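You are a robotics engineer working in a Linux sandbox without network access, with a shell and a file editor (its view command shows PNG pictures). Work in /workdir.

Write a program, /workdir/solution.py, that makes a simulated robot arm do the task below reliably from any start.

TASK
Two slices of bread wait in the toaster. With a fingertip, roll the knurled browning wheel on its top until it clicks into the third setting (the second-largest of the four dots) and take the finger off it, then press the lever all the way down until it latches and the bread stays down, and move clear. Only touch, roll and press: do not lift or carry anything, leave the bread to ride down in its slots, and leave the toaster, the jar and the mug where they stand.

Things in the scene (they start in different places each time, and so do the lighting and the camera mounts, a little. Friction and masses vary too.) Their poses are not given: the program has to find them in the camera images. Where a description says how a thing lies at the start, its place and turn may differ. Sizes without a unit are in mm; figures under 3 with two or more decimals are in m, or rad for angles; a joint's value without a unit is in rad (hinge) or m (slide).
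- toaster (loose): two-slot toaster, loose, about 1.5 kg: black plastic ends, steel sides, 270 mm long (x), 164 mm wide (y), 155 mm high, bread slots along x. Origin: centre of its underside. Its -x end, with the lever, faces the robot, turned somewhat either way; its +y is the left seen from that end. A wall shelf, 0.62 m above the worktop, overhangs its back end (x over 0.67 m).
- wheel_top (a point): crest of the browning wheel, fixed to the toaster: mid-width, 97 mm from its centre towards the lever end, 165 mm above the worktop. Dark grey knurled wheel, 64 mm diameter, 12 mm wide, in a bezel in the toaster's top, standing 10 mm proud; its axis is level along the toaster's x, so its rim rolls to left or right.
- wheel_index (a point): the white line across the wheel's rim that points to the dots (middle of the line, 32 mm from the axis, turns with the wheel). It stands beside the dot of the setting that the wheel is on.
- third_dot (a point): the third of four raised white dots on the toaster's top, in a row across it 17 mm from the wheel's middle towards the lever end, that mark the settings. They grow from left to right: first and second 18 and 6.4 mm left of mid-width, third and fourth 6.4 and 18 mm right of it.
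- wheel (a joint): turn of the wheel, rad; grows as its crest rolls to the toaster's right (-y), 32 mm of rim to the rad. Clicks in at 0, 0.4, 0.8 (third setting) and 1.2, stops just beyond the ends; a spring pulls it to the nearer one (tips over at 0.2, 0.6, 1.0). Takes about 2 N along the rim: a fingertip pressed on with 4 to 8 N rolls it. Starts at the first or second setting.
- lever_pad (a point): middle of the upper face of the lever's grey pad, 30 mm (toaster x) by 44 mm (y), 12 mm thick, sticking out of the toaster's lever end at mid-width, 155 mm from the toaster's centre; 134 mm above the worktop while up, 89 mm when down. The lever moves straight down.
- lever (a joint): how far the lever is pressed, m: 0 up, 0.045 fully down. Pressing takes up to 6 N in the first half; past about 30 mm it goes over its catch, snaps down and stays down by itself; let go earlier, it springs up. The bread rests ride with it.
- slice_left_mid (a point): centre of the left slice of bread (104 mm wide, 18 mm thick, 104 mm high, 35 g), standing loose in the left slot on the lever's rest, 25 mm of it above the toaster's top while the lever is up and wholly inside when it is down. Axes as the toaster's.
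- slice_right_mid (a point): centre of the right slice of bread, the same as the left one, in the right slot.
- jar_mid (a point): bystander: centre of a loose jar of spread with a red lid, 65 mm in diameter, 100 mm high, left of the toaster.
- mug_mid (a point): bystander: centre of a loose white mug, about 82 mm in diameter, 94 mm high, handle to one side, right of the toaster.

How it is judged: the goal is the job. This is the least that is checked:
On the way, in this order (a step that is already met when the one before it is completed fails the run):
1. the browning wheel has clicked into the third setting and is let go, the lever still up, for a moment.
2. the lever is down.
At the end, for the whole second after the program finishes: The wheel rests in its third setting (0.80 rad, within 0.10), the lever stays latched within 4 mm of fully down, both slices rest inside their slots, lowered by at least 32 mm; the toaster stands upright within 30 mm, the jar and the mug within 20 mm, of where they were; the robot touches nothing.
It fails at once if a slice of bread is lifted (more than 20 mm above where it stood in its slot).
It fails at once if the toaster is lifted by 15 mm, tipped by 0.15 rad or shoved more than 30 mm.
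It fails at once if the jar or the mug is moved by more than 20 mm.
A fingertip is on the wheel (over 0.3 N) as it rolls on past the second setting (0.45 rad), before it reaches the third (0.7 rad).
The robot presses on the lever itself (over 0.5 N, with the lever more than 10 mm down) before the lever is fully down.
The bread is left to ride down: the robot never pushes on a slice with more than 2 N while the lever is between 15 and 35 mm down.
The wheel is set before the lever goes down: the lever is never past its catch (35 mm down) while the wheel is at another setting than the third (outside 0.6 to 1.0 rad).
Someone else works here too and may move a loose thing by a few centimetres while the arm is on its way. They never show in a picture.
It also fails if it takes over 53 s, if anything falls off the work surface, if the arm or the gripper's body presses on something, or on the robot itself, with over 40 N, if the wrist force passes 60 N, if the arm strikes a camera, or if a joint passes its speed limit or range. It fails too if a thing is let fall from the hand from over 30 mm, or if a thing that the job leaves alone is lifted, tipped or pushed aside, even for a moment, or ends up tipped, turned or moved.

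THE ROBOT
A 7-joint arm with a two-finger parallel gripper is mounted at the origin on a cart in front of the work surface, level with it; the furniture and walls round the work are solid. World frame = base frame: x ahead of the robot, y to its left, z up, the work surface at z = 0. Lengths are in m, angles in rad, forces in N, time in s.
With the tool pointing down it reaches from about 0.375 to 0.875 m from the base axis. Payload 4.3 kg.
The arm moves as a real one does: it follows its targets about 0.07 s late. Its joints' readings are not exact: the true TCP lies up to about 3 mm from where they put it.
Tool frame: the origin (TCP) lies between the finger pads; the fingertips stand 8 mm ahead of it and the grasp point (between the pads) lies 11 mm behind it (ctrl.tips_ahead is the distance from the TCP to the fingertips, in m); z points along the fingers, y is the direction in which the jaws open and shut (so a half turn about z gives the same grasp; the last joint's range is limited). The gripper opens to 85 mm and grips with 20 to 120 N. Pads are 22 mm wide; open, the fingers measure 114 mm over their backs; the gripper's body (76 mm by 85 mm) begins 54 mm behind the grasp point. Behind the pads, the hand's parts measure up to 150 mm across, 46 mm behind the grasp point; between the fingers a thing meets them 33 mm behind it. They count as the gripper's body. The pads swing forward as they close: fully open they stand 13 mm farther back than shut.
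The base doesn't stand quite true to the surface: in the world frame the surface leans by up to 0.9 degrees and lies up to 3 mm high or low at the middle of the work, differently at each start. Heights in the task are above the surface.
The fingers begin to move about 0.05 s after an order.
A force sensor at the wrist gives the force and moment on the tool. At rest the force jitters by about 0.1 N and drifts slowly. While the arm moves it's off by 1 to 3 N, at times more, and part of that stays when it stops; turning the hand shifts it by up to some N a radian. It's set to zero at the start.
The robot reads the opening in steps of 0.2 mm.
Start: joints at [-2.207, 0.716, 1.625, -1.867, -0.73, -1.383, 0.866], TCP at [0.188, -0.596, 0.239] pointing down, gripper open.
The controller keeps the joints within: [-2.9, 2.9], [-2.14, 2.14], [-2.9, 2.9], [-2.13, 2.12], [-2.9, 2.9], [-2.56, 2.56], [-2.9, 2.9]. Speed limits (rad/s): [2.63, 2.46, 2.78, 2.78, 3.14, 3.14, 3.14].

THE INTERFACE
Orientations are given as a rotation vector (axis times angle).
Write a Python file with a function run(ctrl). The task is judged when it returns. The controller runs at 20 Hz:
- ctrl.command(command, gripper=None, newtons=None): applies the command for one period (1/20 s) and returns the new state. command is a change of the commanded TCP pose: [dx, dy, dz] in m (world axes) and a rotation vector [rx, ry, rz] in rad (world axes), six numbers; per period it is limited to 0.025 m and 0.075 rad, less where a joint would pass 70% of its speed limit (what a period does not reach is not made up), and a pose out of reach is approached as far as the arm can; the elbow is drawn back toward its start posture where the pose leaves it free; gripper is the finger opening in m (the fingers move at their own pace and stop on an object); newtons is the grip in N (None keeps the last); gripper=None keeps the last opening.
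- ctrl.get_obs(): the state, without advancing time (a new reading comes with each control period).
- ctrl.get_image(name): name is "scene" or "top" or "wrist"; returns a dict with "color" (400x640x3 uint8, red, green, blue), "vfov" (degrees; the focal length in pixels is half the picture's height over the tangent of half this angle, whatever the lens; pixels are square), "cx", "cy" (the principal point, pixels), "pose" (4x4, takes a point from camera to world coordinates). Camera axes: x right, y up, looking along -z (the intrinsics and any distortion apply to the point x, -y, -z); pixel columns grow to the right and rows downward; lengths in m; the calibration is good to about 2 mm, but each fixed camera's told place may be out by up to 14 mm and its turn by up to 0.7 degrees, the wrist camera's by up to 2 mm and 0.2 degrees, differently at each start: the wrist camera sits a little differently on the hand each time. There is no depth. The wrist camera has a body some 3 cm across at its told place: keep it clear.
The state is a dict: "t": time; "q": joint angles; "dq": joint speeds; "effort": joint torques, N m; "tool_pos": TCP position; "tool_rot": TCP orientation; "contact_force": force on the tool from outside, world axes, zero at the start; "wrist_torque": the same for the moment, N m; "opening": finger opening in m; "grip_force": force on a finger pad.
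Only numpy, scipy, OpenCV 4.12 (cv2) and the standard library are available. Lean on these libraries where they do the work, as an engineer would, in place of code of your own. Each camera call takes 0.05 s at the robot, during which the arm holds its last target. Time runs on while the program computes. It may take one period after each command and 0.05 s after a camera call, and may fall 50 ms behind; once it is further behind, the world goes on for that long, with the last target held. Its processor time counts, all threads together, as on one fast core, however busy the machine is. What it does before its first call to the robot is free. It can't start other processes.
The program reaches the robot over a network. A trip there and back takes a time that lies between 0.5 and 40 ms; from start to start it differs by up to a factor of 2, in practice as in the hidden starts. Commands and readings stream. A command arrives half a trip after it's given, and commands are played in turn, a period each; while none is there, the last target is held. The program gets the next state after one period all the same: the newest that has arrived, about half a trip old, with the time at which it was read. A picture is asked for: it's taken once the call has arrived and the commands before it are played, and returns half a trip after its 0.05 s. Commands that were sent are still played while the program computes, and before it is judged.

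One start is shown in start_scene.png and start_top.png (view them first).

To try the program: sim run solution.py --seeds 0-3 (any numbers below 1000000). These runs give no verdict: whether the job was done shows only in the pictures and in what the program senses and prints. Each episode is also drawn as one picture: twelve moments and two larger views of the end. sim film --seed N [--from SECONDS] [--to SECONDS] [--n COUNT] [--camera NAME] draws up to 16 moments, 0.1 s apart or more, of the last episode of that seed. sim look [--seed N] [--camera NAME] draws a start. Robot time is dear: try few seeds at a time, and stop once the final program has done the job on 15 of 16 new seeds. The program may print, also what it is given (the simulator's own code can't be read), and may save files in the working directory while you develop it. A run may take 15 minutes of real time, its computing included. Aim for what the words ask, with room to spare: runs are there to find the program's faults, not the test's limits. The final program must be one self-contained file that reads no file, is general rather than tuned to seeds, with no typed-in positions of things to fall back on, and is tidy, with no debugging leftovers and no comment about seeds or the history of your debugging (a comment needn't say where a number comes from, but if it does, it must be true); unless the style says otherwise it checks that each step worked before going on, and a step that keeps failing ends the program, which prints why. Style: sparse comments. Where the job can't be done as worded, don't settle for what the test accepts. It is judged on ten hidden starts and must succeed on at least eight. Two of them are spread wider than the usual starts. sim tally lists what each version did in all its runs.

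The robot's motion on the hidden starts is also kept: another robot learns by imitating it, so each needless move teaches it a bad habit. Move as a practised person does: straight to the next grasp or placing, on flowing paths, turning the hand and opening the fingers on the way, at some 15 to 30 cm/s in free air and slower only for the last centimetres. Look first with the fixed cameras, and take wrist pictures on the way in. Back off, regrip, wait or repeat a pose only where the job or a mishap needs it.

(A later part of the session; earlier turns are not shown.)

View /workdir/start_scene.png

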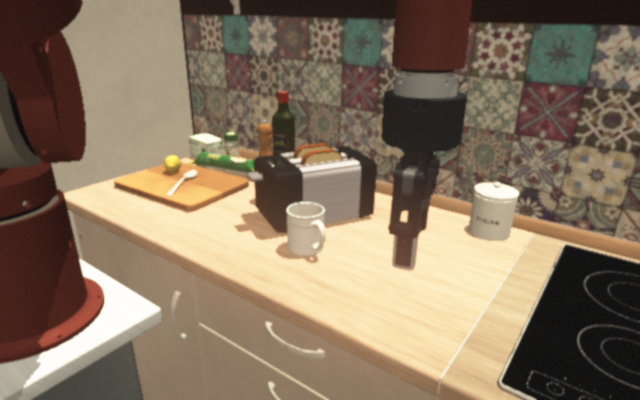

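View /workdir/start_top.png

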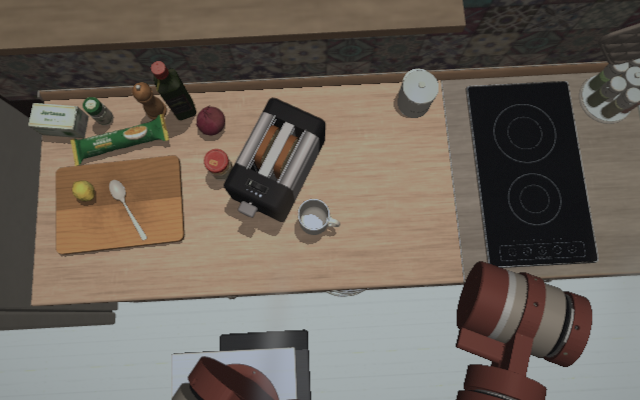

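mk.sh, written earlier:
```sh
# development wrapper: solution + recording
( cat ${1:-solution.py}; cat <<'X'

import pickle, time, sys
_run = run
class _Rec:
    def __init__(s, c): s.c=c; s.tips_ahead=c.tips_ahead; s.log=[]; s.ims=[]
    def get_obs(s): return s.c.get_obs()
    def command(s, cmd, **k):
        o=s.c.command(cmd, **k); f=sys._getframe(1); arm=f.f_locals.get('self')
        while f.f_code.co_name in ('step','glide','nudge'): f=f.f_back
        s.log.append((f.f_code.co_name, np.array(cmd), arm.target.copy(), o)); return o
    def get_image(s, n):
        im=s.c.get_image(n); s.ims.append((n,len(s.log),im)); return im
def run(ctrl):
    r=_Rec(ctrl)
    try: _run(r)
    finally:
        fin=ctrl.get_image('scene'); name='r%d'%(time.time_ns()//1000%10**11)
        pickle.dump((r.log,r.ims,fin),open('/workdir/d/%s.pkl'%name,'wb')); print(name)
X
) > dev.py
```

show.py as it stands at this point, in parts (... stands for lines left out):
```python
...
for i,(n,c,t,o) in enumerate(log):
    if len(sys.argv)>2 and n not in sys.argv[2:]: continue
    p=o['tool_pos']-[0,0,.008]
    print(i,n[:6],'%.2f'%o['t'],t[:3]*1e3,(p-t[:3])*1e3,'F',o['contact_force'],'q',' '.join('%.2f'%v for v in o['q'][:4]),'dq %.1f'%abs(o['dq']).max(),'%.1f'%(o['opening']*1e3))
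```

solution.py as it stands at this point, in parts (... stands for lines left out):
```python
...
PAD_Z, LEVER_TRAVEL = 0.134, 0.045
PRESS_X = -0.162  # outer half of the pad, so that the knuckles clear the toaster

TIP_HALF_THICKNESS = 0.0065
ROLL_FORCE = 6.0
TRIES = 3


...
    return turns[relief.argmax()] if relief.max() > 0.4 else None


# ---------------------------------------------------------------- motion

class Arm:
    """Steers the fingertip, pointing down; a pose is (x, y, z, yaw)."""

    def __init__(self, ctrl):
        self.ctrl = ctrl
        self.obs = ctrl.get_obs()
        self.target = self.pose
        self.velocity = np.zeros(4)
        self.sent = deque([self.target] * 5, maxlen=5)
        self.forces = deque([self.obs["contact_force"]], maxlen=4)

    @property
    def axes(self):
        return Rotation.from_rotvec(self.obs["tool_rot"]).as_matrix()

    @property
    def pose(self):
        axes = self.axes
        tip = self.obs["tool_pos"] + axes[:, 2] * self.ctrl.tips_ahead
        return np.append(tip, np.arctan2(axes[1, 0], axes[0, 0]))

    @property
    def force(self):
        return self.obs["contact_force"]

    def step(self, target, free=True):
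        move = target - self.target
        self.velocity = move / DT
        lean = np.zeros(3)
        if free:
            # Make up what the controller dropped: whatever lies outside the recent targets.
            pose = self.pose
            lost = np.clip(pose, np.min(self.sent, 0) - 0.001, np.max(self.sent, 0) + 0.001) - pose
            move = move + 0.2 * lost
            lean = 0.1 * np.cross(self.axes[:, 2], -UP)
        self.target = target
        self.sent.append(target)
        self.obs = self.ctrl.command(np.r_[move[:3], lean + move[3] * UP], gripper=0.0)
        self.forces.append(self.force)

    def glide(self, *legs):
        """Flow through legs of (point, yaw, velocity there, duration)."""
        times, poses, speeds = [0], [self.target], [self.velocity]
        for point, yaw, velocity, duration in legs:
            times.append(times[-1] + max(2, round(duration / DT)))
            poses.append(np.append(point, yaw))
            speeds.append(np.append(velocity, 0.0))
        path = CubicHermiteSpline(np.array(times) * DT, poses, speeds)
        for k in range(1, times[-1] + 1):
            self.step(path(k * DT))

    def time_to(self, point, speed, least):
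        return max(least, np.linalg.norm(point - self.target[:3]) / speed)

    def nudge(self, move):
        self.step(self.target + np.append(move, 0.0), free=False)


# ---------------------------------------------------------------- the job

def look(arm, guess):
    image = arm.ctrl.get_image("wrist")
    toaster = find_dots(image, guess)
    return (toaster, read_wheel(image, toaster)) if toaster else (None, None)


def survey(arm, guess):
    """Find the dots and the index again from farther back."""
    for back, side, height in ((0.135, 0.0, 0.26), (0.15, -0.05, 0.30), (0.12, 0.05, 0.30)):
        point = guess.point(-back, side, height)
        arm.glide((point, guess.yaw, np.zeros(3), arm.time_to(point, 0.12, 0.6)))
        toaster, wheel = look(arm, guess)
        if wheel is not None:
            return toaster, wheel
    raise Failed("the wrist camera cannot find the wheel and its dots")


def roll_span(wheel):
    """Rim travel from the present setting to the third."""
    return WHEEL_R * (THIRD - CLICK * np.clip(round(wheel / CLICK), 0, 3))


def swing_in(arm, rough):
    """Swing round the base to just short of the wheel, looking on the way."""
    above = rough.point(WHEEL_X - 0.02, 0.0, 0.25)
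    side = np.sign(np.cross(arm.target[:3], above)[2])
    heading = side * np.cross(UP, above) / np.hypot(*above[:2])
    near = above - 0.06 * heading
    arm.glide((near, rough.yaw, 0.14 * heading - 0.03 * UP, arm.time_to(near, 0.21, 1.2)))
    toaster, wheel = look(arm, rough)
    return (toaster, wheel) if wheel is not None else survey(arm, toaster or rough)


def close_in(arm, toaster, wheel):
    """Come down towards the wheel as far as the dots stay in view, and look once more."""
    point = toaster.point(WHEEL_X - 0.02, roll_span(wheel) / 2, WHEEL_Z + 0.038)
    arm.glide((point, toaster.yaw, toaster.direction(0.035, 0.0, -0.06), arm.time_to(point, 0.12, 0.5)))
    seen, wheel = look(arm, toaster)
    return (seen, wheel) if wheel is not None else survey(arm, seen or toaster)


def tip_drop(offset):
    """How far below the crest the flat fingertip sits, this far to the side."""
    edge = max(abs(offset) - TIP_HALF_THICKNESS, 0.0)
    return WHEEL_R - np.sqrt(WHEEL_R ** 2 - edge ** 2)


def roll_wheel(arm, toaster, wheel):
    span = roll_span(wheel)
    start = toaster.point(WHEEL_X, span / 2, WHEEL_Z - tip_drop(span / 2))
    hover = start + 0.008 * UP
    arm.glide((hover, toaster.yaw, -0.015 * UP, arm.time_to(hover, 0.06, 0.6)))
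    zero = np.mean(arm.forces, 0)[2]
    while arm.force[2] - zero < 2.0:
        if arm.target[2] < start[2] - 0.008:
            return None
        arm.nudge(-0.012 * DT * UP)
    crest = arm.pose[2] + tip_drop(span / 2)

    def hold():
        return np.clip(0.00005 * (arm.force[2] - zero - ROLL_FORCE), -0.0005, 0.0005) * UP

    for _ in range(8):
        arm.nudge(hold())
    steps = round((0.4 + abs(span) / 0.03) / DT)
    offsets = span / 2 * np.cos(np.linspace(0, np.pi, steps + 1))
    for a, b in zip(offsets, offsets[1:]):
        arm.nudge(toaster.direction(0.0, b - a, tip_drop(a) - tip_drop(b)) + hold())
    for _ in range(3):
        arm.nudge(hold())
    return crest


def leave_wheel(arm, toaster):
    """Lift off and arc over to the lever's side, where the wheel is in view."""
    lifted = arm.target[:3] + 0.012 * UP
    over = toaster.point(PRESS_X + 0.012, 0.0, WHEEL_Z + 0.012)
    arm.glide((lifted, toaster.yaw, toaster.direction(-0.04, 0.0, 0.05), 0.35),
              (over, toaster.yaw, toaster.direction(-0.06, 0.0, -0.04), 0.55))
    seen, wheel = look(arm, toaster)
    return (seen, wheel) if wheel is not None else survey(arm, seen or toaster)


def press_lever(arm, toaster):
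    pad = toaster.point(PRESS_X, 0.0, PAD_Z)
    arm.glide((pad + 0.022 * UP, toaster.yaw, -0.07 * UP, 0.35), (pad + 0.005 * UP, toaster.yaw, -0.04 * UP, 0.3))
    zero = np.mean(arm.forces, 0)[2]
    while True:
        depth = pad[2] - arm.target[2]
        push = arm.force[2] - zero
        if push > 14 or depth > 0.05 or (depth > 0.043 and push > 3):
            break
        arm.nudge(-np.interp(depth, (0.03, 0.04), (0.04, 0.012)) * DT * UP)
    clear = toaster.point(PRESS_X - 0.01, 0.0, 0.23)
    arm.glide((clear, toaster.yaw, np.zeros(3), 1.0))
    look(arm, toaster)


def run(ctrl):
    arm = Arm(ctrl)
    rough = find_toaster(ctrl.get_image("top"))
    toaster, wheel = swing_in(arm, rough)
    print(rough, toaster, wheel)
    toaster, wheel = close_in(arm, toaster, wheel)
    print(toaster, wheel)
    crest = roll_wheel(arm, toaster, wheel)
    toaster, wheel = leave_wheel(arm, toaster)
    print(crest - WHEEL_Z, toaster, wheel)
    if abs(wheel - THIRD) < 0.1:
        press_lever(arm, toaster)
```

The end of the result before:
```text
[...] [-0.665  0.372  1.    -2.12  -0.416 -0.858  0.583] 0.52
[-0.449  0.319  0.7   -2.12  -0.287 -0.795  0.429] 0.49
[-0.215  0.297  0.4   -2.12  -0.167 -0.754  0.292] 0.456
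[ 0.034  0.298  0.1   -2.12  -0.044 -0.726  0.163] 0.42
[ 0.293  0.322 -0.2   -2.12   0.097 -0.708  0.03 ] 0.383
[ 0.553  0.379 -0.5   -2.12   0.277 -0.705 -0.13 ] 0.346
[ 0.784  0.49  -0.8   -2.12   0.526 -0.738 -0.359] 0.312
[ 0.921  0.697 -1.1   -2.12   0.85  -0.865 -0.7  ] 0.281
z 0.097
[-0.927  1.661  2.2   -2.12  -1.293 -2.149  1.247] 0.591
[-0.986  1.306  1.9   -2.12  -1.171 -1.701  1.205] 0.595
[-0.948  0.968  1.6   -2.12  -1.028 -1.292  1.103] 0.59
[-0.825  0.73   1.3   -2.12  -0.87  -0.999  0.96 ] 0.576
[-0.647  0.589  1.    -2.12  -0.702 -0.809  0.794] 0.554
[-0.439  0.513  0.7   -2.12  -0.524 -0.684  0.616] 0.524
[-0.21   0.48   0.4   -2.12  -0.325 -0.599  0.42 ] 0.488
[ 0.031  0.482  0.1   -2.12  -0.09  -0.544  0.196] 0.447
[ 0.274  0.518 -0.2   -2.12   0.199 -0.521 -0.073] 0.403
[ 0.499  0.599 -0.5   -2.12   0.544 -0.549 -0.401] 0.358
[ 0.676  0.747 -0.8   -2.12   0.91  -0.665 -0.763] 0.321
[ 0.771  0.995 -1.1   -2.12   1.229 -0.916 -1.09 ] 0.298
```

```bash
cd /workdir; python3 - <<'E'
s=open('solution.py').read()
head=s[:s.index('# ---------------------------------------------------------------- motion')]
head=head.replace('''TIP_HALF_THICKNESS = 0.0065
ROLL_FORCE = 6.0
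''','''# A fingertip swings on an arc, and stands lowest when nearly shut.
TIP_THICKNESS, FINGER_LINK, FINGER_PIVOT = 0.0065, 0.057, 0.006
MAX_OPENING = 0.085

ROLL_FORCE = 6.5
TOUCH_STIFFNESS = 25e3
SINK_SPEED, SINK_DRIFT = 0.0045, 0.35
''')
body='''# ---------------------------------------------------------------- motion

class Arm:
    """Steers the hand, pointing down.

    A pose is (x, y, z, yaw, opening); its point is where the fingertips meet when shut.
    """

    def __init__(self, ctrl):
        self.ctrl = ctrl
        self.obs = ctrl.get_obs()
        self.target = self.pose
        self.velocity = np.zeros(5)
        self.sent = deque([self.target] * 3, maxlen=3)
        self.forces = deque([self.lift], maxlen=5)

    @property
    def axes(self):
        return Rotation.from_rotvec(self.obs["tool_rot"]).as_matrix()

    @property
    def pose(self):
        axes = self.axes
        tip = self.obs["tool_pos"] + axes[:, 2] * self.ctrl.tips_ahead
        return np.r_[tip, np.arctan2(axes[1, 0], axes[0, 0]), self.obs["opening"]]

    @property
    def lift(self):
        return self.obs["contact_force"][2]

    def step(self, target, free=True):
        move = target - self.target
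        self.velocity = move / DT
        lean = np.zeros(3)
        if free:
            # Make up what the controller dropped; the arm is due to be two periods behind.
            error = self.sent[0] - self.pose
            slack = 0.0005 + 0.35 * np.abs(self.sent[-1] - self.sent[0])
            move = move + 0.18 * (error - np.clip(error, -slack, slack))
            lean = 0.1 * np.cross(self.axes[:, 2], -UP)
        self.target = target
        self.sent.append(target)
        self.obs = self.ctrl.command(np.r_[move[:3], lean + move[3] * UP],
                                     gripper=float(np.clip(target[4], 0, MAX_OPENING)))
        self.forces.append(self.lift)

    def nudge(self, move, opening):
        self.step(np.r_[self.target[:3] + move, self.target[3], opening], free=False)

    def glide(self, *legs):
        """Flow through legs of (point, yaw, opening, velocity there, duration)."""
        ticks, poses, speeds = [0], [self.target], [self.velocity * [1, 1, 1, 1, 0]]
        for point, yaw, opening, velocity, duration in legs:
            ticks.append(ticks[-1] + round(duration / DT))
            poses.append(np.r_[point, yaw, opening])
            speeds.append(np.r_[velocity, 0, 0])
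        path = CubicHermiteSpline(np.array(ticks) * DT, poses, speeds)
        for tick in range(1, ticks[-1] + 1):
            self.step(path(tick * DT))

    def time_to(self, point, speed, least):
        return max(least, np.linalg.norm(point - self.target[:3]) / speed)


def sag(radius, offset):
    return radius - np.sqrt(radius ** 2 - np.minimum(np.abs(offset), 0.9 * radius) ** 2)


class Stroke:
    """One fingertip's stroke from the wheel's present setting to the third.

    The arm's joints stick too much to hold a light force on something this stiff. So the hand
    sinks steadily, and the finger, which rises as it swings out, rolls the rim and holds the force.
    """

    def __init__(self, toaster, wheel):
        rim = WHEEL_R * (THIRD - CLICK * np.clip(round(wheel / CLICK), 0, 3))
        self.length = abs(rim)
        self.along = toaster.direction(0.0, -np.copysign(1, rim), 0.0)
        self.sink = SINK_DRIFT * self.along - UP
        self.crest = toaster.point(WHEEL_X, 0.0, WHEEL_Z)
        self.opening = 0.06 - 0.78 * self.length
        self.start = self.crest - (0.4 * self.length + self.opening / 2) * self.along
        self.start -= self.gap(self.start, self.opening) * UP

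    def edge(self, point, opening):
        """How far past the crest the finger's inner face is."""
        return (point - self.crest) @ self.along + opening / 2

    def gap(self, point, opening):
        """Height of the fingertip above the rim."""
        rise = sag(FINGER_LINK, opening / 2 - FINGER_PIVOT) - sag(FINGER_LINK, FINGER_PIVOT)
        edge = self.edge(point, opening)
        fall = sag(WHEEL_R, np.clip(0, edge, edge + TIP_THICKNESS))
        return point[2] - self.crest[2] + rise + fall

    def opening_for(self, point, gap, least):
        openings = np.linspace(least, least + 0.005, 26)
        return np.interp(gap, np.maximum.accumulate(self.gap(point, openings)), openings)


# ---------------------------------------------------------------- the job

def look(arm, guess):
    image = arm.ctrl.get_image("wrist")
    toaster = find_dots(image, guess)
    return (toaster, read_wheel(image, toaster)) if toaster else (None, None)


def survey(arm, guess):
    """Find the dots and the index again from farther back."""
    for back, side, height in ((0.135, 0.0, 0.26), (0.15, -0.05, 0.30), (0.12, 0.05, 0.30)):
        point = guess.point(-back, side, height)
        arm.glide((point, guess.yaw, arm.target[4], np.zeros(3), arm.time_to(point, 0.12, 0.6)))
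        toaster, wheel = look(arm, guess)
        if wheel is not None:
            return toaster, wheel
    raise Failed("the wrist camera cannot find the wheel and its dots")


def locate(arm, guess):
    toaster, wheel = look(arm, guess)
    return (toaster, wheel) if wheel is not None else survey(arm, toaster or guess)


def swing_in(arm, rough):
    """Swing round the base to just short of the wheel."""
    above = rough.point(WHEEL_X - 0.015, 0.04, 0.26)
    side = np.sign(np.cross(arm.target[:3], above)[2])
    heading = side * np.cross(UP, above) / np.hypot(*above[:2])
    near = above - 0.06 * heading
    arm.glide((near, rough.yaw, 0.045, 0.14 * heading - 0.03 * UP, arm.time_to(near, 0.21, 1.2)))


def close_in(arm, toaster, wheel):
    """Come down towards the wheel as far as the dots stay in view."""
    stroke = Stroke(toaster, wheel)
    point = stroke.start - 0.03 * stroke.sink + toaster.direction(-0.014, 0.0, 0.015)
    velocity = toaster.direction(0.025, 0.0, -0.065)
    arm.glide((point, toaster.yaw, stroke.opening, velocity, arm.time_to(point, 0.12, 0.5)))


def roll_wheel(arm, toaster, wheel):
    """Returns how much higher the crest was felt than seen, or None if it was not there."""
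    stroke = Stroke(toaster, wheel)
    opening = stroke.opening
    lined_up = stroke.start - 0.016 * stroke.sink
    arm.glide((lined_up, toaster.yaw, opening, 0.045 * stroke.sink, arm.time_to(lined_up, 0.065, 0.45)),
              (stroke.start - 0.003 * stroke.sink, toaster.yaw, opening, SINK_SPEED * stroke.sink, 0.55))
    zero = np.median(arm.forces)
    sink = SINK_SPEED * DT * stroke.sink
    before = arm.pose[:3]
    while arm.lift - zero < 1.5:
        before = arm.pose[:3]
        if stroke.gap(before, opening) < -0.005:
            return None
        arm.nudge(sink, opening)

    first_touch = touch = stroke.gap(arm.pose[:3], opening) + (arm.lift - zero) / TOUCH_STIFFNESS
    goal = stroke.edge(arm.pose[:3], opening) + stroke.length
    while opening < MAX_OPENING and stroke.edge(arm.pose[:3], opening) < goal:
        point, reading = arm.pose[:3], arm.pose[4]
        touch += 0.6 * (stroke.gap(point, reading) + (arm.lift - zero) / TOUCH_STIFFNESS - touch)
        ahead = point + 1.2 * (point - before) + 0.8 * sink
        opening = stroke.opening_for(ahead, touch - ROLL_FORCE / TOUCH_STIFFNESS, opening)
        before = point
        arm.nudge(sink, opening)
    return first_touch


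def leave_wheel(arm, toaster):
    """Lift off and arc over to the lever's side, shutting the fingers."""
    lifted = arm.target[:3] + 0.016 * UP
    over = toaster.point(PRESS_X + 0.012, 0.0, WHEEL_Z + 0.012)
    arm.glide((lifted, toaster.yaw, arm.target[4], toaster.direction(-0.03, 0.0, 0.07), 0.4),
              (over, toaster.yaw, 0.0, toaster.direction(-0.05, 0.0, -0.04), 0.7))


def press_lever(arm, toaster):
    pad = toaster.point(PRESS_X, 0.0, PAD_Z)
    arm.glide((pad + 0.022 * UP, toaster.yaw, 0.0, -0.07 * UP, 0.4),
              (pad + 0.005 * UP, toaster.yaw, 0.0, -0.045 * UP, 0.3))
    zero = np.median(arm.forces)
    while arm.lift - zero < 14:
        left = arm.pose[2] - (pad[2] - LEVER_TRAVEL)
        if left < 0.003:
            break
        arm.nudge(-min(0.045, 3 * left) * DT * UP, 0.0)
    clear = toaster.point(PRESS_X, 0.0, 0.22)
    arm.glide((clear, toaster.yaw, 0.0, np.zeros(3), 1.1))
    look(arm, toaster)


def run(ctrl):
    arm = Arm(ctrl)
    rough = find_toaster(ctrl.get_image("top"))
    swing_in(arm, rough)
    toaster, wheel = locate(arm, rough)
    close_in(arm, toaster, wheel)
    toaster, wheel = locate(arm, toaster)
    print(toaster, wheel)
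    felt = roll_wheel(arm, toaster, wheel)
    h = toaster.origin[2] + felt
    leave_wheel(arm, toaster)
    toaster, wheel = locate(arm, toaster)
    print(felt, toaster, wheel)
    toaster.origin[2] = h
    if abs(wheel - THIRD) < 0.1:
        press_lever(arm, toaster)
'''
open('solution.py','w').write(head+body)
E
sed -i "s/,'%.1f'%(o\['opening'\]\*1e3)/,'%.1f %.1f'%(t[4]*1e3,o['opening']*1e3)/" show.py
sh mk.sh; sim run dev.py --seeds 0 | tee o.txt; n=$(grep -o 'r[0-9]\{8,\}' o.txt); python3 show.py $n roll_wheel leave_wheel press_lever
```

```text
seed 0: ran (13.45 s)
  peaks (forces smoothed over 0.04 s; joint_speed as a share of its limit): {'wrist_N': 16.81, 'joint_speed': 0.37}
  printed:
    Toaster(origin=array([ 0.63899027, -0.26677601,  0.00079473]), yaw=np.float64(0.10331629149528875)) 1.3877787807814457e-16
    0.00016976255729744903 Toaster(origin=array([ 0.63860772, -0.26583541,  0.00153578]), yaw=np.float64(0.10788663591392952)) 0.8100000000000008
    r17725956803
seed 0 drawn, picture: /workdir/pics/film_10_0.png
1 run
55 roll_w 3.03 [ 525.0 -236.9  206.5] [-2.2 -2.7  2.2] F [-0.2 -0.8 -0.2] q -1.48 0.73 1.76 -2.05 dq 0.1 40.0 40.1
56 roll_w 3.08 [ 526.7 -236.7  203.1] [-4.0 -2.7  4.2] F [-1.0 -0.4  0.1] q -1.48 0.74 1.76 -2.05 dq 0.0 40.0 40.1
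57 roll_w 3.13 [ 528.6 -236.8  199.8] [-4.9 -2.2  6.3] F [-1.5 -0.4  0.3] q -1.48 0.74 1.76 -2.05 dq 0.1 40.0 40.1
58 roll_w 3.18 [ 530.6 -237.1  196.6] [-4.7 -1.8  7.5] F [-1.1 -0.5  0.2] q -1.47 0.74 1.75 -2.05 dq 0.2 40.0 40.1
59 roll_w 3.23 [ 532.6 -237.5  193.5] [-4.4 -1.5  7.5] F [-0.6 -0.7  0.0] q -1.46 0.75 1.74 -2.05 dq 0.2 40.0 40.1
60 roll_w 3.28 [ 534.5 -238.1  190.5] [-4.8 -1.2  6.5] F [-0.6 -0.6  0.3] q -1.45 0.75 1.73 -2.05 dq 0.2 40.0 40.1
61 roll_w 3.33 [ 536.1 -238.8  187.7] [-5.7 -0.5  5.0] F [-0.8 -0.7 -0.4] q -1.44 0.76 1.72 -2.05 dq 0.2 40.0 40.1
62 roll_w 3.38 [ 537.5 -239.5  185.0] [-6.0  0.4  3.7] F [-1.3 -0.4 -0.6] q -1.44 0.77 1.71 -2.05 dq 0.2 40.0 40.1
63 roll_w 3.43 [ 538.4 -240.3  182.5] [-5.2  1.3  3.0] F [-1.2 -0.3  0.1] q -1.43 0.77 1.70 -2.05 dq 0.2 40.0 40.1
64 roll_w 3.48 [ 538.8 -241.1  180.1] [-3.2  1.9  2.9] F [-1.0  0.1 -0.3] q -1.42 0.78 1.69 -2.04 dq 0.1 40.0 40.1
65 roll_w 3.53 [ 538.9 -241.9  178.0] [-0.9  2.2  3.2] F [-0.4 -0.1 -0.5] q -1.42 0.78 1.69 -2.04 dq 0.1 40.0 40.1
66 roll_w 3.58 [ 539.0 -242.5  176.1] [ 0.7  2.0  3.5] F [-0.6 -0.5  0.1] q -1.42 0.79 1.68 -2.04 dq 0.1 40.0 40.1
67 roll_w 3.63 [ 539.0 -243.1  174.3] [ 1.6  1.7  3.7] F [-1.1 -0.4 -0.6] q -1.41 0.79 1.68 -2.04 dq 0.1 40.0 40.1
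68 roll_w 3.68 [ 539.1 -243.7  172.8] [ 2.0  1.0  4.0] F [-0.8 -0.3  0.0] q -1.41 0.79 1.68 -2.04 dq 0.1 40.0 40.1
69 roll_w 3.73 [ 539.1 -244.1  171.5] [ 2.1  0.1  4.2] F [-0.9 -0.3 -0.2] q -1.41 0.79 1.67 -2.04 dq 0.1 40.0 40.1
70 roll_w 3.78 [ 539.2 -244.5  170.3] [ 2.2 -0.7  4.4] F [-0.9 -0.7  0.1] q -1.41 0.79 1.67 -2.04 dq 0.1 40.0 40.1
71 roll_w 3.83 [ 539.2 -244.9  169.3] [ 2.1 -1.4  4.4] F [-0.7 -0.7  0.3] q -1.41 0.79 1.67 -2.04 dq 0.1 40.0 40.1
72 roll_w 3.88 [ 539.2 -245.2  168.5] [ 1.6 -1.6  4.1] F [-0.6 -0.6  0.0] q -1.41 0.79 1.66 -2.04 dq 0.0 40.0 40.1
73 roll_w 3.93 [ 539.3 -245.4  167.9] [ 0.9 -1.5  3.4] F [-1.1 -0.3 -0.4] q -1.41 0.79 1.66 -2.04 dq 0.0 40.0 40.1
74 roll_w 3.98 [ 539.3 -245.5  167.4] [ 0.1 -1.0  2.6] F [-1.1 -0.4  0.2] q -1.41 0.79 1.66 -2.04 dq 0.0 40.0 40.1
75 roll_w 4.03 [ 539.3 -245.6  167.1] [-0.6 -0.4  1.6] F [-1.2 -0.2  0.2] q -1.41 0.79 1.66 -2.05 dq 0.0 40.0 40.1
76 roll_w 4.08 [ 539.3 -245.7  166.9] [-1.1  0.1  0.9] F [-0.9 -0.6 -0.1] q -1.41 0.80 1.66 -2.05 dq 0.0 40.0 40.1
77 roll_w 4.13 [ 539.3 -245.8  166.7] [-1.2  0.5  0.4] F [-0.8 -0.9  0.0] q -1.41 0.80 1.65 -2.05 dq 0.0 40.0 40.1
78 roll_w 4.18 [ 539.3 -245.9  166.5] [-1.2  0.8  0.3] F [-0.8 -0.6 -0.1] q -1.41 0.80 1.65 -2.05 dq 0.0 40.0 40.1
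79 roll_w 4.23 [ 539.3 -246.0  166.2] [-1.2  0.9  0.3] F [-0.7 -0.5  0.1] q -1.41 0.80 1.65 -2.05 dq 0.0 40.0 40.1
80 roll_w 4.28 [ 539.3 -246.0  166.0] [-1.1  0.9  0.3] F [-0.8 -0.4 -0.1] q -1.41 0.80 1.65 -2.05 dq 0.0 40.0 40.1
81 roll_w 4.33 [ 539.3 -246.1  165.8] [-1.1  0.9  0.3] F [-0.9 -0.4 -0.0] q -1.41 0.80 1.65 -2.05 dq 0.0 40.0 40.1
82 roll_w 4.38 [ 539.3 -246.2  165.6] [-1.1  0.9  0.2] F [-1.0 -0.5 -0.1] q -1.41 0.80 1.65 -2.05 dq 0.0 40.0 40.1
83 roll_w 4.43 [ 539.3 -246.3  165.3] [-1.2  0.8  0.2] F [-1.0 -0.3 -0.0] q -1.41 0.80 1.65 -2.05 dq 0.0 40.0 40.1
84 roll_w 4.48 [ 539.4 -246.3  165.1] [-1.2  0.8  0.1] F [-0.9 -0.3  0.0] q -1.41 0.80 1.65 -2.05 dq 0.0 40.0 40.1
85 roll_w 4.53 [ 539.4 -246.4  164.9] [-1.2  0.7  0.1] F [-0.9 -0.3 -0.1] q -1.41 0.80 1.65 -2.05 dq 0.0 40.0 40.1
86 roll_w 4.58 [ 539.4 -246.5  164.7] [-1.2  0.8  0.0] F [-0.8 -0.4  0.0] q -1.41 0.80 1.65 -2.05 dq 0.0 40.0 40.1
87 roll_w 4.63 [ 539.4 -246.6  164.4] [-1.2  0.8  0.0] F [-0.8 -0.3  0.1] q -1.40 0.80 1.64 -2.05 dq 0.0 40.0 40.1
88 roll_w 4.68 [ 539.4 -246.7  164.2] [-1.2  0.8 -0.0] F [-1.4 -0.4  1.4] q -1.40 0.80 1.64 -2.05 dq 0.0 40.0 40.1
89 roll_w 4.73 [ 539.4 -246.7  164.0] [-1.1  0.8  0.0] F [-1.7  0.2  5.0] q -1.40 0.80 1.64 -2.05 dq 0.0 40.0 40.1
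90 roll_w 4.78 [ 539.4 -246.8  163.8] [-1.1  0.9  0.0] F [-2.8  1.1  9.4] q -1.40 0.80 1.64 -2.05 dq 0.0 44.6 40.1
91 roll_w 4.83 [ 539.4 -246.9  163.5] [-1.0  1.0  0.1] F [-4.0  3.1 12.4] q -1.40 0.80 1.64 -2.05 dq 0.0 45.8 41.4
92 roll_w 4.88 [ 539.4 -247.0  163.3] [-1.0  1.1  0.1] F [-4.7  2.1 11.0] q -1.40 0.80 1.64 -2.05 dq 0.0 47.1 45.4
93 roll_w 4.93 [ 539.4 -247.1  163.1] [-1.1  1.2  0.1] F [-4.7  2.6 13.9] q -1.40 0.80 1.64 -2.05 dq 0.0 49.0 46.6
94 roll_w 4.98 [ 539.4 -247.1  162.9] [-1.1  1.2  0.2] F [-5.1  3.2 15.2] q -1.40 0.80 1.64 -2.05 dq 0.0 50.7 48.3
95 roll_w 5.03 [ 539.4 -247.2  162.6] [-1.0  1.1  0.2] F [-5.7  1.7 14.2] q -1.40 0.80 1.64 -2.05 dq 0.0 52.3 50.0
96 roll_w 5.08 [ 539.4 -247.3  162.4] [-1.1  1.0  0.2] F [-5.2  0.3 13.1] q -1.40 0.80 1.64 -2.05 dq 0.0 53.6 51.7
97 roll_w 5.13 [ 539.5 -247.4  162.2] [-1.1  0.8  0.2] F [-5.0 -1.2 12.3] q -1.40 0.80 1.64 -2.05 dq 0.0 55.0 53.1
98 roll_w 5.18 [ 539.5 -247.4  162.0] [-1.1  0.6  0.2] F [-4.5 -1.9 11.3] q -1.40 0.80 1.64 -2.05 dq 0.0 56.4 54.6
99 roll_w 5.23 [ 539.5 -247.5  161.7] [-1.1  0.5  0.1] F [-3.9 -2.3  9.2] q -1.40 0.80 1.63 -2.05 dq 0.0 57.6 55.9
100 roll_w 5.28 [ 539.5 -247.6  161.5] [-1.1  0.5  0.1] F [-3.4 -2.5  7.1] q -1.40 0.80 1.63 -2.05 dq 0.0 58.6 57.3
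101 roll_w 5.33 [ 539.5 -247.7  161.3] [-1.1  0.5  0.1] F [-3.5 -2.3  7.1] q -1.40 0.80 1.63 -2.05 dq 0.0 59.6 58.4
102 roll_w 5.38 [ 539.5 -247.8  161.1] [-1.1  0.4  0.1] F [-3.4 -1.9  6.6] q -1.40 0.80 1.63 -2.05 dq 0.0 60.5 59.2
103 roll_w 5.43 [ 539.5 -247.8  160.8] [-1.1  0.5  0.1] F [-3.6 -1.7  5.6] q -1.40 0.80 1.63 -2.05 dq 0.0 61.2 60.3
104 roll_w 5.48 [ 539.5 -247.9  160.6] [-1.1  0.5  0.1] F [-3.7 -1.5  5.8] q -1.40 0.80 1.63 -2.05 dq 0.0 61.8 60.9
105 roll_w 5.53 [ 539.5 -248.0  160.4] [-1.1  0.5  0.2] F [-3.9 -1.3  6.4] q -1.40 0.80 1.63 -2.05 dq 0.0 62.5 61.5
106 roll_w 5.58 [ 539.5 -248.1  160.2] [-1.1  0.5  0.2] F [-4.2 -1.1  6.7] q -1.40 0.80 1.63 -2.05 dq 0.0 63.1 62.2
107 roll_w 5.63 [ 539.5 -248.1  159.9] [-1.1  0.5  0.2] F [-4.6 -0.8  6.9] q -1.40 0.80 1.63 -2.05 dq 0.0 63.6 62.8
108 roll_w 5.68 [ 539.5 -248.2  159.7] [-1.1  0.5  0.3] F [-4.5 -0.6  7.4] q -1.40 0.80 1.63 -2.05 dq 0.0 64.2 63.4
109 roll_w 5.73 [ 539.6 -248.3  159.5] [-1.0  0.5  0.3] F [-4.6 -0.6  7.6] q -1.40 0.80 1.63 -2.05 dq 0.0 64.8 64.0
110 roll_w 5.78 [ 539.6 -248.4  159.3] [-1.0  0.4  0.3] F [-4.9 -0.4  7.0] q -1.40 0.80 1.63 -2.05 dq 0.0 65.4 64.7
111 roll_w 5.83 [ 539.6 -248.5  159.0] [-1.0  0.4  0.4] F [-5.0 -0.1  6.5] q -1.40 0.80 1.62 -2.05 dq 0.0 65.9 65.1
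112 roll_w 5.88 [ 539.6 -248.5  158.8] [-1.0  0.4  0.4] F [-5.0 -0.1  6.6] q -1.40 0.80 1.62 -2.05 dq 0.0 66.3 65.7
113 roll_w 5.93 [ 539.6 -248.6  158.6] [-1.1  0.4  0.4] F [-4.4  0.1  8.2] q -1.40 0.80 1.62 -2.05 dq 0.0 66.9 66.2
114 roll_w 5.98 [ 539.6 -248.7  158.4] [-1.1  0.4  0.4] F [-4.4 -0.3  9.4] q -1.40 0.80 1.62 -2.05 dq 0.0 67.6 66.8
115 roll_w 6.03 [ 539.6 -248.8  158.1] [-1.1  0.4  0.4] F [-4.3 -0.1  7.6] q -1.40 0.80 1.62 -2.05 dq 0.0 68.2 67.4
116 roll_w 6.08 [ 539.6 -248.9  157.9] [-1.1  0.5  0.4] F [-4.1  0.1  6.3] q -1.40 0.80 1.62 -2.05 dq 0.0 68.6 68.0
117 roll_w 6.13 [ 539.6 -248.9  157.7] [-1.1  0.5  0.5] F [-4.1 -0.2  6.7] q -1.40 0.80 1.62 -2.05 dq 0.0 69.1 68.5
118 roll_w 6.18 [ 539.6 -249.0  157.5] [-1.1  0.4  0.5] F [-4.0 -0.4  6.8] q -1.40 0.80 1.62 -2.05 dq 0.0 69.6 68.9
119 roll_w 6.23 [ 539.6 -249.1  157.2] [-1.1  0.4  0.5] F [-4.0 -0.6  6.0] q -1.40 0.80 1.62 -2.05 dq 0.0 69.8 69.3
120 roll_w 6.28 [ 539.6 -249.2  157.0] [-1.1  0.3  0.6] F [-4.1 -0.8  5.8] q -1.40 0.80 1.62 -2.05 dq 0.0 70.1 69.7
121 roll_w 6.33 [ 539.7 -249.2  156.8] [-1.1  0.3  0.6] F [-3.7 -1.3  6.6] q -1.40 0.80 1.62 -2.05 dq 0.0 70.5 70.1
122 roll_w 6.38 [ 539.7 -249.3  156.6] [-1.1  0.2  0.7] F [-3.6 -1.4  5.9] q -1.40 0.80 1.62 -2.05 dq 0.0 70.9 70.4
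123 roll_w 6.43 [ 539.7 -249.4  156.3] [-1.1  0.1  0.7] F [-3.6 -1.7  5.5] q -1.40 0.80 1.62 -2.05 dq 0.0 71.1 70.8
124 roll_w 6.48 [ 539.7 -249.5  156.1] [-1.1  0.1  0.8] F [-3.6 -2.1  5.8] q -1.40 0.80 1.62 -2.05 dq 0.0 71.4 71.0
125 roll_w 6.53 [ 539.7 -249.6  155.9] [-1.1 -0.0  0.8] F [-3.5 -2.5  5.8] q -1.40 0.80 1.61 -2.05 dq 0.0 71.7 71.4
126 roll_w 6.58 [ 539.7 -249.6  155.7] [-1.1 -0.1  0.9] F [-3.3 -2.6  5.5] q -1.40 0.80 1.61 -2.05 dq 0.0 72.0 71.6
127 roll_w 6.63 [ 539.7 -249.7  155.4] [-1.1 -0.1  0.9] F [-3.3 -2.7  5.2] q -1.39 0.80 1.61 -2.05 dq 0.0 72.2 71.8
128 roll_w 6.68 [ 539.7 -249.8  155.2] [-1.1 -0.2  1.0] F [-2.9 -3.1  5.3] q -1.39 0.80 1.61 -2.05 dq 0.0 72.4 72.2
129 roll_w 6.73 [ 539.7 -249.9  155.0] [-1.1 -0.3  1.1] F [-3.0 -3.3  5.4] q -1.39 0.80 1.61 -2.05 dq 0.0 72.7 72.5
130 roll_w 6.78 [ 539.7 -249.9  154.8] [-1.1 -0.3  1.1] F [-3.2 -3.3  5.0] q -1.39 0.80 1.61 -2.05 dq 0.0 73.0 72.7
131 roll_w 6.83 [ 539.7 -250.0  154.5] [-1.1 -0.4  1.2] F [-3.3 -3.4  4.9] q -1.39 0.80 1.61 -2.05 dq 0.0 73.2 72.9
132 roll_w 6.88 [ 539.7 -250.1  154.3] [-1.1 -0.4  1.2] F [-3.1 -3.5  4.9] q -1.39 0.80 1.61 -2.05 dq 0.0 73.4 73.1
133 roll_w 6.93 [ 539.7 -250.2  154.1] [-1.1 -0.5  1.3] F [-3.0 -3.6  5.3] q -1.39 0.80 1.61 -2.05 dq 0.0 73.6 73.3
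134 roll_w 6.98 [ 539.8 -250.3  153.9] [-1.1 -0.5  1.4] F [-3.2 -3.7  5.4] q -1.39 0.80 1.61 -2.05 dq 0.0 73.8 73.5
135 roll_w 7.03 [ 539.8 -250.3  153.6] [-1.1 -0.6  1.4] F [-3.0 -4.0  5.0] q -1.39 0.80 1.61 -2.05 dq 0.0 74.0 73.7
136 roll_w 7.08 [ 539.8 -250.4  153.4] [-1.1 -0.6  1.5] F [-3.0 -3.7  5.2] q -1.39 0.80 1.61 -2.05 dq 0.0 74.1 73.9
137 roll_w 7.13 [ 539.8 -250.5  153.2] [-1.1 -0.7  1.6] F [-3.4 -3.7  5.5] q -1.39 0.80 1.61 -2.05 dq 0.0 74.4 74.1
138 roll_w 7.18 [ 539.8 -250.6  153.0] [-1.1 -0.7  1.6] F [-3.5 -3.6  5.9] q -1.39 0.80 1.61 -2.05 dq 0.0 74.6 74.3
139 roll_w 7.23 [ 539.8 -250.7  152.7] [-1.1 -0.7  1.6] F [-3.4 -3.9  6.9] q -1.39 0.80 1.61 -2.05 dq 0.0 74.9 74.6
140 roll_w 7.28 [ 539.8 -250.7  152.5] [-1.1 -0.8  1.6] F [-3.4 -4.0  7.2] q -1.39 0.80 1.60 -2.05 dq 0.0 75.3 74.8
141 roll_w 7.33 [ 539.8 -250.8  152.3] [-1.1 -0.8  1.6] F [-3.6 -4.0  7.0] q -1.39 0.80 1.60 -2.05 dq 0.0 75.5 75.2
142 roll_w 7.38 [ 539.8 -250.9  152.1] [-1.1 -0.8  1.6] F [-3.6 -4.3  7.9] q -1.39 0.80 1.60 -2.05 dq 0.0 75.9 75.4
143 roll_w 7.43 [ 539.8 -251.0  151.8] [-1.1 -0.8  1.6] F [-3.7 -4.0  8.0] q -1.39 0.80 1.60 -2.05 dq 0.0 76.2 75.8
144 roll_w 7.48 [ 539.8 -251.0  151.6] [-1.1 -0.8  1.6] F [-3.7 -3.8  7.8] q -1.39 0.80 1.60 -2.05 dq 0.0 76.5 76.2
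145 roll_w 7.53 [ 539.8 -251.1  151.4] [-1.1 -0.8  1.6] F [-3.8 -3.7  8.0] q -1.39 0.80 1.60 -2.05 dq 0.0 76.9 76.4
146 roll_w 7.58 [ 539.9 -251.2  151.2] [-1.1 -0.8  1.6] F [-3.7 -3.4  7.9] q -1.39 0.80 1.60 -2.05 dq 0.0 77.2 76.9
147 roll_w 7.63 [ 539.9 -251.3  150.9] [-1.1 -0.7  1.6] F [-3.9 -3.4  8.1] q -1.39 0.80 1.60 -2.05 dq 0.0 77.6 77.1
148 roll_w 7.68 [ 539.9 -251.4  150.7] [-1.1 -0.7  1.6] F [-4.1 -3.3  8.3] q -1.39 0.80 1.60 -2.05 dq 0.0 77.9 77.5
149 roll_w 7.73 [ 539.9 -251.4  150.5] [-1.1 -0.7  1.6] F [-4.0 -3.0  8.4] q -1.39 0.80 1.60 -2.05 dq 0.0 78.2 77.7
150 roll_w 7.78 [ 539.9 -251.5  150.3] [-1.1 -0.7  1.6] F [-3.9 -2.9  7.9] q -1.39 0.80 1.60 -2.05 dq 0.0 78.5 78.1
151 leave_ 7.83 [ 540.1 -251.6  150.4] [-1.2 -0.7  1.3] F [-4.2 -3.1  8.7] q -1.39 0.80 1.60 -2.05 dq 0.0 78.5 78.3
152 leave_ 7.88 [ 540.5 -251.5  151.2] [-1.6 -0.8  0.3] F [-4.0 -4.3 10.6] q -1.39 0.80 1.60 -2.05 dq 0.0 78.5 78.5
153 leave_ 7.93 [ 540.9 -251.5  152.6] [-2.2 -0.8 -1.3] F [-3.8 -5.4 12.7] q -1.39 0.80 1.60 -2.05 dq 0.0 78.5 78.5
154 leave_ 7.98 [ 541.4 -251.4  154.5] [-2.5 -0.8 -3.2] F [-5.1 -6.4 13.6] q -1.39 0.80 1.60 -2.05 dq 0.0 78.5 78.5
155 leave_ 8.03 [ 541.6 -251.4  156.9] [-2.8 -0.7 -5.6] F [-6.1 -6.8 14.3] q -1.39 0.80 1.60 -2.05 dq 0.0 78.5 78.5
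156 leave_ 8.08 [ 541.6 -251.4  159.7] [-2.7 -0.7 -8.3] F [-6.7 -6.1 12.3] q -1.39 0.80 1.60 -2.05 dq 0.0 78.5 78.5
157 leave_ 8.13 [ 541.0 -251.4  162.9] [ -2.2   0.0 -10.5] F [-5.3 -3.4  4.4] q -1.39 0.80 1.60 -2.05 dq 0.1 78.5 78.5
158 leave_ 8.18 [ 539.9 -251.5  166.3] [ -1.0   1.6 -12.0] F [-1.0 -0.3 -0.5] q -1.39 0.80 1.60 -2.05 dq 0.2 78.5 78.5
159 leave_ 8.23 [ 538.0 -252.1  169.6] [  1.2   3.7 -12.1] F [-0.8 -0.2 -0.3] q -1.39 0.79 1.61 -2.04 dq 0.2 77.3 78.5
160 leave_ 8.28 [ 535.5 -253.4  172.5] [  3.9   5.9 -10.5] F [-0.4 -0.0 -0.8] q -1.39 0.78 1.61 -2.04 dq 0.2 74.1 77.7
161 leave_ 8.33 [ 532.5 -255.3  175.1] [ 6.6  7.6 -7.7] F [-0.3 -0.8  0.0] q -1.40 0.78 1.62 -2.04 dq 0.2 69.2 76.0
162 leave_ 8.38 [ 528.9 -257.7  177.3] [ 8.9  8.4 -4.6] F [-1.2  0.3  0.1] q -1.41 0.77 1.63 -2.04 dq 0.2 62.9 72.9
163 leave_ 8.43 [ 525.1 -260.5  179.2] [11.2  7.9 -1.5] F [-1.1 -0.2  0.1] q -1.42 0.76 1.64 -2.04 dq 0.3 55.6 68.0
164 leave_ 8.48 [ 520.9 -263.5  180.6] [ 12.9   6.2   1.2] F [-0.5 -0.3  0.8] q -1.44 0.75 1.65 -2.04 dq 0.3 47.6 61.7
165 leave_ 8.53 [ 516.6 -266.7  181.7] [ 13.1   4.2   2.7] F [-0.3  0.1  0.2] q -1.45 0.74 1.66 -2.04 dq 0.3 39.2 54.8
166 leave_ 8.58 [ 512.2 -269.9  182.3] [ 11.8   2.5   3.1] F [-0.4 -0.5 -0.1] q -1.47 0.74 1.66 -2.04 dq 0.3 30.9 47.5
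167 leave_ 8.63 [ 507.8 -272.9  182.6] [ 9.4  1.4  2.5] F [-0.4 -1.5 -0.4] q -1.48 0.73 1.67 -2.05 dq 0.3 22.9 39.9
168 leave_ 8.68 [ 503.6 -275.8  182.4] [ 6.7  0.8  1.5] F [-1.2 -1.1 -0.5] q -1.50 0.73 1.67 -2.06 dq 0.3 15.6 32.3
169 leave_ 8.73 [ 499.6 -278.2  181.9] [ 5.2  0.7  0.5] F [-0.6 -0.5  0.3] q -1.51 0.73 1.67 -2.07 dq 0.2 9.3 24.8
170 leave_ 8.78 [ 495.9 -280.2  181.0] [ 4.7  1.0  0.0] F [-0.2 -0.4 -0.2] q -1.52 0.73 1.68 -2.08 dq 0.2 4.3 17.2
171 leave_ 8.83 [ 492.6 -281.6  179.6] [ 4.5  1.2  0.1] F [-1.0 -0.5 -0.5] q -1.53 0.73 1.68 -2.09 dq 0.2 1.1 9.9
172 leave_ 8.88 [ 489.8 -282.2  177.8] [ 4.2  1.0  0.8] F [-1.0 -0.5 -0.2] q -1.54 0.72 1.68 -2.10 dq 0.2 0.0 3.1
173 press_ 9.02 [ 487.1 -282.8  175.9] [ 1.9  1.6  1.0] F [-1.1 -0.2 -0.0] q -1.55 0.71 1.68 -2.11 dq 0.1 0.0 0.0
174 press_ 9.07 [ 484.8 -283.1  173.8] [ 3.0  0.8  3.0] F [-1.4 -0.8  0.2] q -1.55 0.70 1.67 -2.12 dq 0.2 0.0 0.0
175 press_ 9.12 [ 482.7 -283.3  171.6] [ 4.8  0.6  4.5] F [-1.0 -1.0  0.7] q -1.55 0.69 1.66 -2.12 dq 0.4 0.0 0.0
176 press_ 9.17 [ 480.9 -283.4  169.1] [ 6.6  1.4  4.9] F [-0.2 -0.5  0.4] q -1.54 0.68 1.64 -2.12 dq 0.7 0.0 0.0
177 press_ 9.22 [ 479.5 -283.4  166.4] [ 6.7  2.1  4.6] F [-0.5 -0.5 -0.2] q -1.53 0.65 1.60 -2.12 dq 0.9 0.0 0.0
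178 press_ 9.27 [ 478.4 -283.4  163.5] [ 4.4  1.0  4.4] F [-0.0 -0.0 -0.2] q -1.52 0.62 1.55 -2.12 dq 1.0 0.0 0.0
179 press_ 9.32 [ 477.8 -283.3  160.3] [ 0.7 -1.8  5.2] F [-1.0 -0.4 -0.6] q -1.50 0.59 1.50 -2.12 dq 1.0 0.0 0.0
180 press_ 9.37 [ 477.5 -283.3  157.0] [-2.6 -4.7  6.8] F [-1.3 -0.8  0.0] q -1.47 0.57 1.45 -2.12 dq 0.9 0.0 0.0
181 press_ 9.42 [ 477.5 -283.3  153.6] [-4.2 -6.5  8.4] F [-1.5 -1.0  0.5] q -1.45 0.55 1.41 -2.12 dq 0.7 0.0 0.0
182 press_ 9.47 [ 477.5 -283.3  150.4] [-4.0 -6.4  9.2] F [-1.2 -1.2  0.5] q -1.43 0.55 1.38 -2.12 dq 0.5 0.0 0.0
183 press_ 9.52 [ 477.5 -283.3  147.5] [-2.7 -4.7  8.9] F [-1.2 -0.5 -0.2] q -1.42 0.54 1.36 -2.12 dq 0.4 0.0 0.0
184 press_ 9.57 [ 477.5 -283.3  144.8] [-1.1 -2.1  8.2] F [-0.7 -0.7  0.1] q -1.40 0.55 1.34 -2.12 dq 0.3 0.0 0.0
185 press_ 9.62 [ 477.5 -283.3  142.3] [ 0.3  0.5  7.5] F [-0.1 -0.3  0.3] q -1.39 0.55 1.33 -2.12 dq 0.3 0.0 0.0
186 press_ 9.67 [ 477.5 -283.3  140.0] [ 1.3  2.5  6.7] F [-0.7 -0.6  0.4] q -1.38 0.55 1.32 -2.12 dq 0.2 0.0 0.0
187 press_ 9.72 [ 477.5 -283.3  137.7] [ 1.8  3.7  6.0] F [-1.1 -0.3 -0.2] q -1.37 0.55 1.30 -2.12 dq 0.3 0.0 0.0
188 press_ 9.77 [ 477.5 -283.3  135.5] [ 1.6  4.2  5.3] F [-1.1 -0.0  0.2] q -1.37 0.56 1.29 -2.12 dq 0.3 0.0 0.0
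189 press_ 9.82 [ 477.5 -283.3  133.2] [ 1.3  4.1  4.7] F [-0.7 -0.3 -0.2] q -1.36 0.56 1.28 -2.12 dq 0.3 0.0 0.0
190 press_ 9.87 [ 477.5 -283.3  131.0] [ 1.2  3.6  4.3] F [-1.1 -0.5 -0.1] q -1.35 0.56 1.26 -2.12 dq 0.3 0.0 0.0
191 press_ 9.92 [ 477.5 -283.3  128.7] [ 1.1  3.2  4.1] F [-1.6  2.4  3.2] q -1.34 0.56 1.25 -2.12 dq 0.3 0.0 0.0
192 press_ 9.97 [ 477.5 -283.3  126.5] [ 1.2  3.2  3.9] F [-3.4  2.1  3.3] q -1.33 0.56 1.24 -2.12 dq 0.3 0.0 0.0
193 press_ 10.02 [ 477.5 -283.3  124.2] [ 1.2  3.3  3.8] F [-3.8 -0.1  4.4] q -1.33 0.56 1.23 -2.12 dq 0.3 0.0 0.0
194 press_ 10.07 [ 477.5 -283.3  122.0] [ 1.2  3.4  3.8] F [-4.6 -1.9  5.2] q -1.32 0.57 1.21 -2.12 dq 0.2 0.0 0.0
195 press_ 10.12 [ 477.5 -283.3  119.7] [ 1.3  3.5  3.8] F [-5.5 -2.2  5.4] q -1.31 0.57 1.20 -2.12 dq 0.2 0.0 -0.0
196 press_ 10.17 [ 477.5 -283.3  117.5] [ 1.3  3.5  3.8] F [-5.7 -2.0  5.4] q -1.30 0.57 1.19 -2.12 dq 0.2 0.0 -0.0
197 press_ 10.22 [ 477.5 -283.3  115.2] [ 1.4  3.6  3.8] F [-5.7 -2.6  5.5] q -1.29 0.57 1.18 -2.12 dq 0.2 0.0 -0.0
198 press_ 10.27 [ 477.5 -283.3  113.0] [ 1.4  3.7  3.7] F [-5.6 -2.5  5.0] q -1.29 0.57 1.17 -2.12 dq 0.2 0.0 -0.0
199 press_ 10.32 [ 477.5 -283.3  110.7] [ 1.4  3.7  3.7] F [-4.8 -2.3  4.3] q -1.28 0.57 1.16 -2.12 dq 0.2 0.0 -0.0
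200 press_ 10.37 [ 477.5 -283.3  108.5] [ 1.6  3.7  3.7] F [-3.9 -1.8  3.3] q -1.27 0.58 1.15 -2.12 dq 0.2 0.0 -0.0
201 press_ 10.42 [ 477.5 -283.3  106.2] [ 1.9  3.8  3.7] F [-3.0 -1.1  2.7] q -1.27 0.58 1.13 -2.12 dq 0.2 0.0 -0.0
202 press_ 10.47 [ 477.5 -283.3  104.0] [ 2.1  4.0  3.7] F [-1.5 -0.6  1.4] q -1.26 0.58 1.12 -2.12 dq 0.2 0.0 -0.0
203 press_ 10.52 [ 477.5 -283.3  101.7] [ 2.3  4.1  3.6] F [-1.0 -0.6  0.3] q -1.25 0.58 1.11 -2.12 dq 0.2 0.0 -0.0
204 press_ 10.57 [ 477.5 -283.3   99.5] [ 2.3  4.3  3.5] F [-0.9 -0.7  0.2] q -1.24 0.59 1.10 -2.12 dq 0.2 0.0 0.0
205 press_ 10.62 [ 477.5 -283.3   97.5] [ 2.1  4.5  3.1] F [-0.7 -0.7  0.1] q -1.24 0.59 1.09 -2.12 dq 0.2 0.0 0.0
206 press_ 10.67 [ 477.5 -283.3   95.9] [ 1.8  4.5  2.3] F [-0.5 -0.6  0.5] q -1.23 0.59 1.09 -2.12 dq 0.2 0.0 0.0
207 press_ 10.72 [ 477.5 -283.3   94.7] [ 1.6  4.5  1.4] F [-0.9 -0.6  0.6] q -1.23 0.59 1.08 -2.12 dq 0.2 0.0 0.0
208 press_ 10.77 [ 477.5 -283.3   93.8] [ 1.4  4.5  0.6] F [-1.3 -0.6  0.2] q -1.22 0.60 1.07 -2.12 dq 0.1 0.0 0.0
209 press_ 10.82 [ 477.5 -283.3   93.1] [ 1.3  4.5 -0.1] F [-1.1 -0.7 -0.2] q -1.22 0.60 1.06 -2.12 dq 0.1 0.0 0.0
210 press_ 10.87 [ 477.5 -283.3   92.7] [ 1.3  4.6 -0.5] F [-1.1 -0.5 -0.0] q -1.22 0.60 1.06 -2.12 dq 0.1 0.0 0.0
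211 press_ 10.92 [ 477.5 -283.3   93.0] [ 1.5  4.7 -1.3] F [-0.7 -0.4  0.0] q -1.21 0.60 1.06 -2.12 dq 0.0 0.0 0.0
212 press_ 10.97 [ 477.5 -283.3   94.9] [ 1.7  4.7 -3.4] F [-0.8 -0.3  0.1] q -1.21 0.60 1.06 -2.12 dq 0.0 0.0 0.0
213 press_ 11.02 [ 477.5 -283.3   98.1] [ 1.7  4.7 -6.6] F [-0.8 -0.4 -0.1] q -1.21 0.60 1.06 -2.12 dq 0.0 0.0 0.0
214 press_ 11.07 [ 477.5 -283.3  102.6] [  1.6   4.4 -10.6] F [-0.7 -0.5 -0.6] q -1.21 0.60 1.06 -2.12 dq 0.1 0.0 0.0
215 press_ 11.12 [ 477.5 -283.3  108.2] [  0.8   4.4 -14.6] F [-0.8 -0.9 -0.9] q -1.22 0.59 1.06 -2.12 dq 0.2 0.0 0.0
216 press_ 11.17 [ 477.5 -283.3  114.6] [ -1.3   4.6 -17.6] F [-1.7 -0.0 -1.2] q -1.22 0.59 1.07 -2.12 dq 0.3 0.0 0.0
217 press_ 11.22 [ 477.5 -283.3  121.9] [ -3.0   4.4 -19.2] F [-2.1  0.3 -1.9] q -1.23 0.58 1.08 -2.12 dq 0.4 0.0 0.0
218 press_ 11.27 [ 477.5 -283.3  129.7] [ -2.9   3.5 -19.3] F [-1.6 -0.3 -0.2] q -1.24 0.56 1.09 -2.11 dq 0.4 0.0 0.0
219 press_ 11.32 [ 477.5 -283.3  138.1] [ -1.5   2.1 -18.8] F [-1.5 -1.0 -0.2] q -1.25 0.55 1.10 -2.11 dq 0.4 0.0 0.0
220 press_ 11.37 [ 477.5 -283.3  146.7] [  0.2   0.6 -18.3] F [-1.0 -0.9 -0.1] q -1.26 0.53 1.11 -2.10 dq 0.4 0.0 0.0
221 press_ 11.42 [ 477.5 -283.3  155.6] [  1.2  -0.6 -17.9] F [-0.8 -1.5 -1.0] q -1.27 0.52 1.13 -2.09 dq 0.4 0.0 0.0
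222 press_ 11.47 [ 477.5 -283.3  164.4] [  1.6  -1.3 -17.8] F [-0.9 -0.9 -1.0] q -1.28 0.50 1.14 -2.08 dq 0.4 0.0 0.0
223 press_ 11.52 [ 477.5 -283.3  173.1] [  1.5  -1.5 -17.6] F [-1.0 -0.8 -0.6] q -1.29 0.49 1.15 -2.07 dq 0.4 0.0 0.0
224 press_ 11.57 [ 477.5 -283.3  181.6] [  1.2  -1.4 -17.2] F [-1.2 -0.3 -0.2] q -1.29 0.47 1.16 -2.07 dq 0.4 0.0 0.0
225 press_ 11.62 [ 477.5 -283.3  189.6] [  0.9  -1.2 -16.5] F [-1.3 -0.9  0.0] q -1.30 0.46 1.17 -2.06 dq 0.4 0.0 0.0
226 press_ 11.67 [ 477.5 -283.3  197.0] [  0.8  -1.0 -15.3] F [-1.0 -1.0  0.4] q -1.31 0.44 1.18 -2.05 dq 0.4 0.0 0.0
227 press_ 11.72 [ 477.5 -283.3  203.7] [  0.8  -0.9 -13.8] F [-1.1 -1.0  0.4] q -1.32 0.43 1.19 -2.04 dq 0.3 0.0 0.0
228 press_ 11.77 [ 477.5 -283.3  209.5] [  0.8  -1.0 -11.9] F [-1.0 -0.9  0.2] q -1.33 0.42 1.20 -2.03 dq 0.3 0.0 0.0
229 press_ 11.82 [ 477.5 -283.3  214.3] [ 0.9 -1.0 -9.8] F [-1.3 -0.8  0.3] q -1.34 0.41 1.21 -2.02 dq 0.3 0.0 0.0
230 press_ 11.87 [ 477.5 -283.3  217.9] [ 1.1 -1.2 -7.3] F [-1.6 -0.6  0.4] q -1.34 0.40 1.22 -2.02 dq 0.2 0.0 0.0
231 press_ 11.92 [ 477.5 -283.3  220.2] [ 1.2 -1.5 -4.6] F [-0.4 -0.5  0.8] q -1.35 0.39 1.22 -2.01 dq 0.2 0.0 0.0
232 press_ 11.97 [ 477.5 -283.3  221.0] [ 1.4 -1.8 -1.7] F [-0.8 -0.5  0.2] q -1.35 0.39 1.22 -2.00 dq 0.1 0.0 0.0
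```

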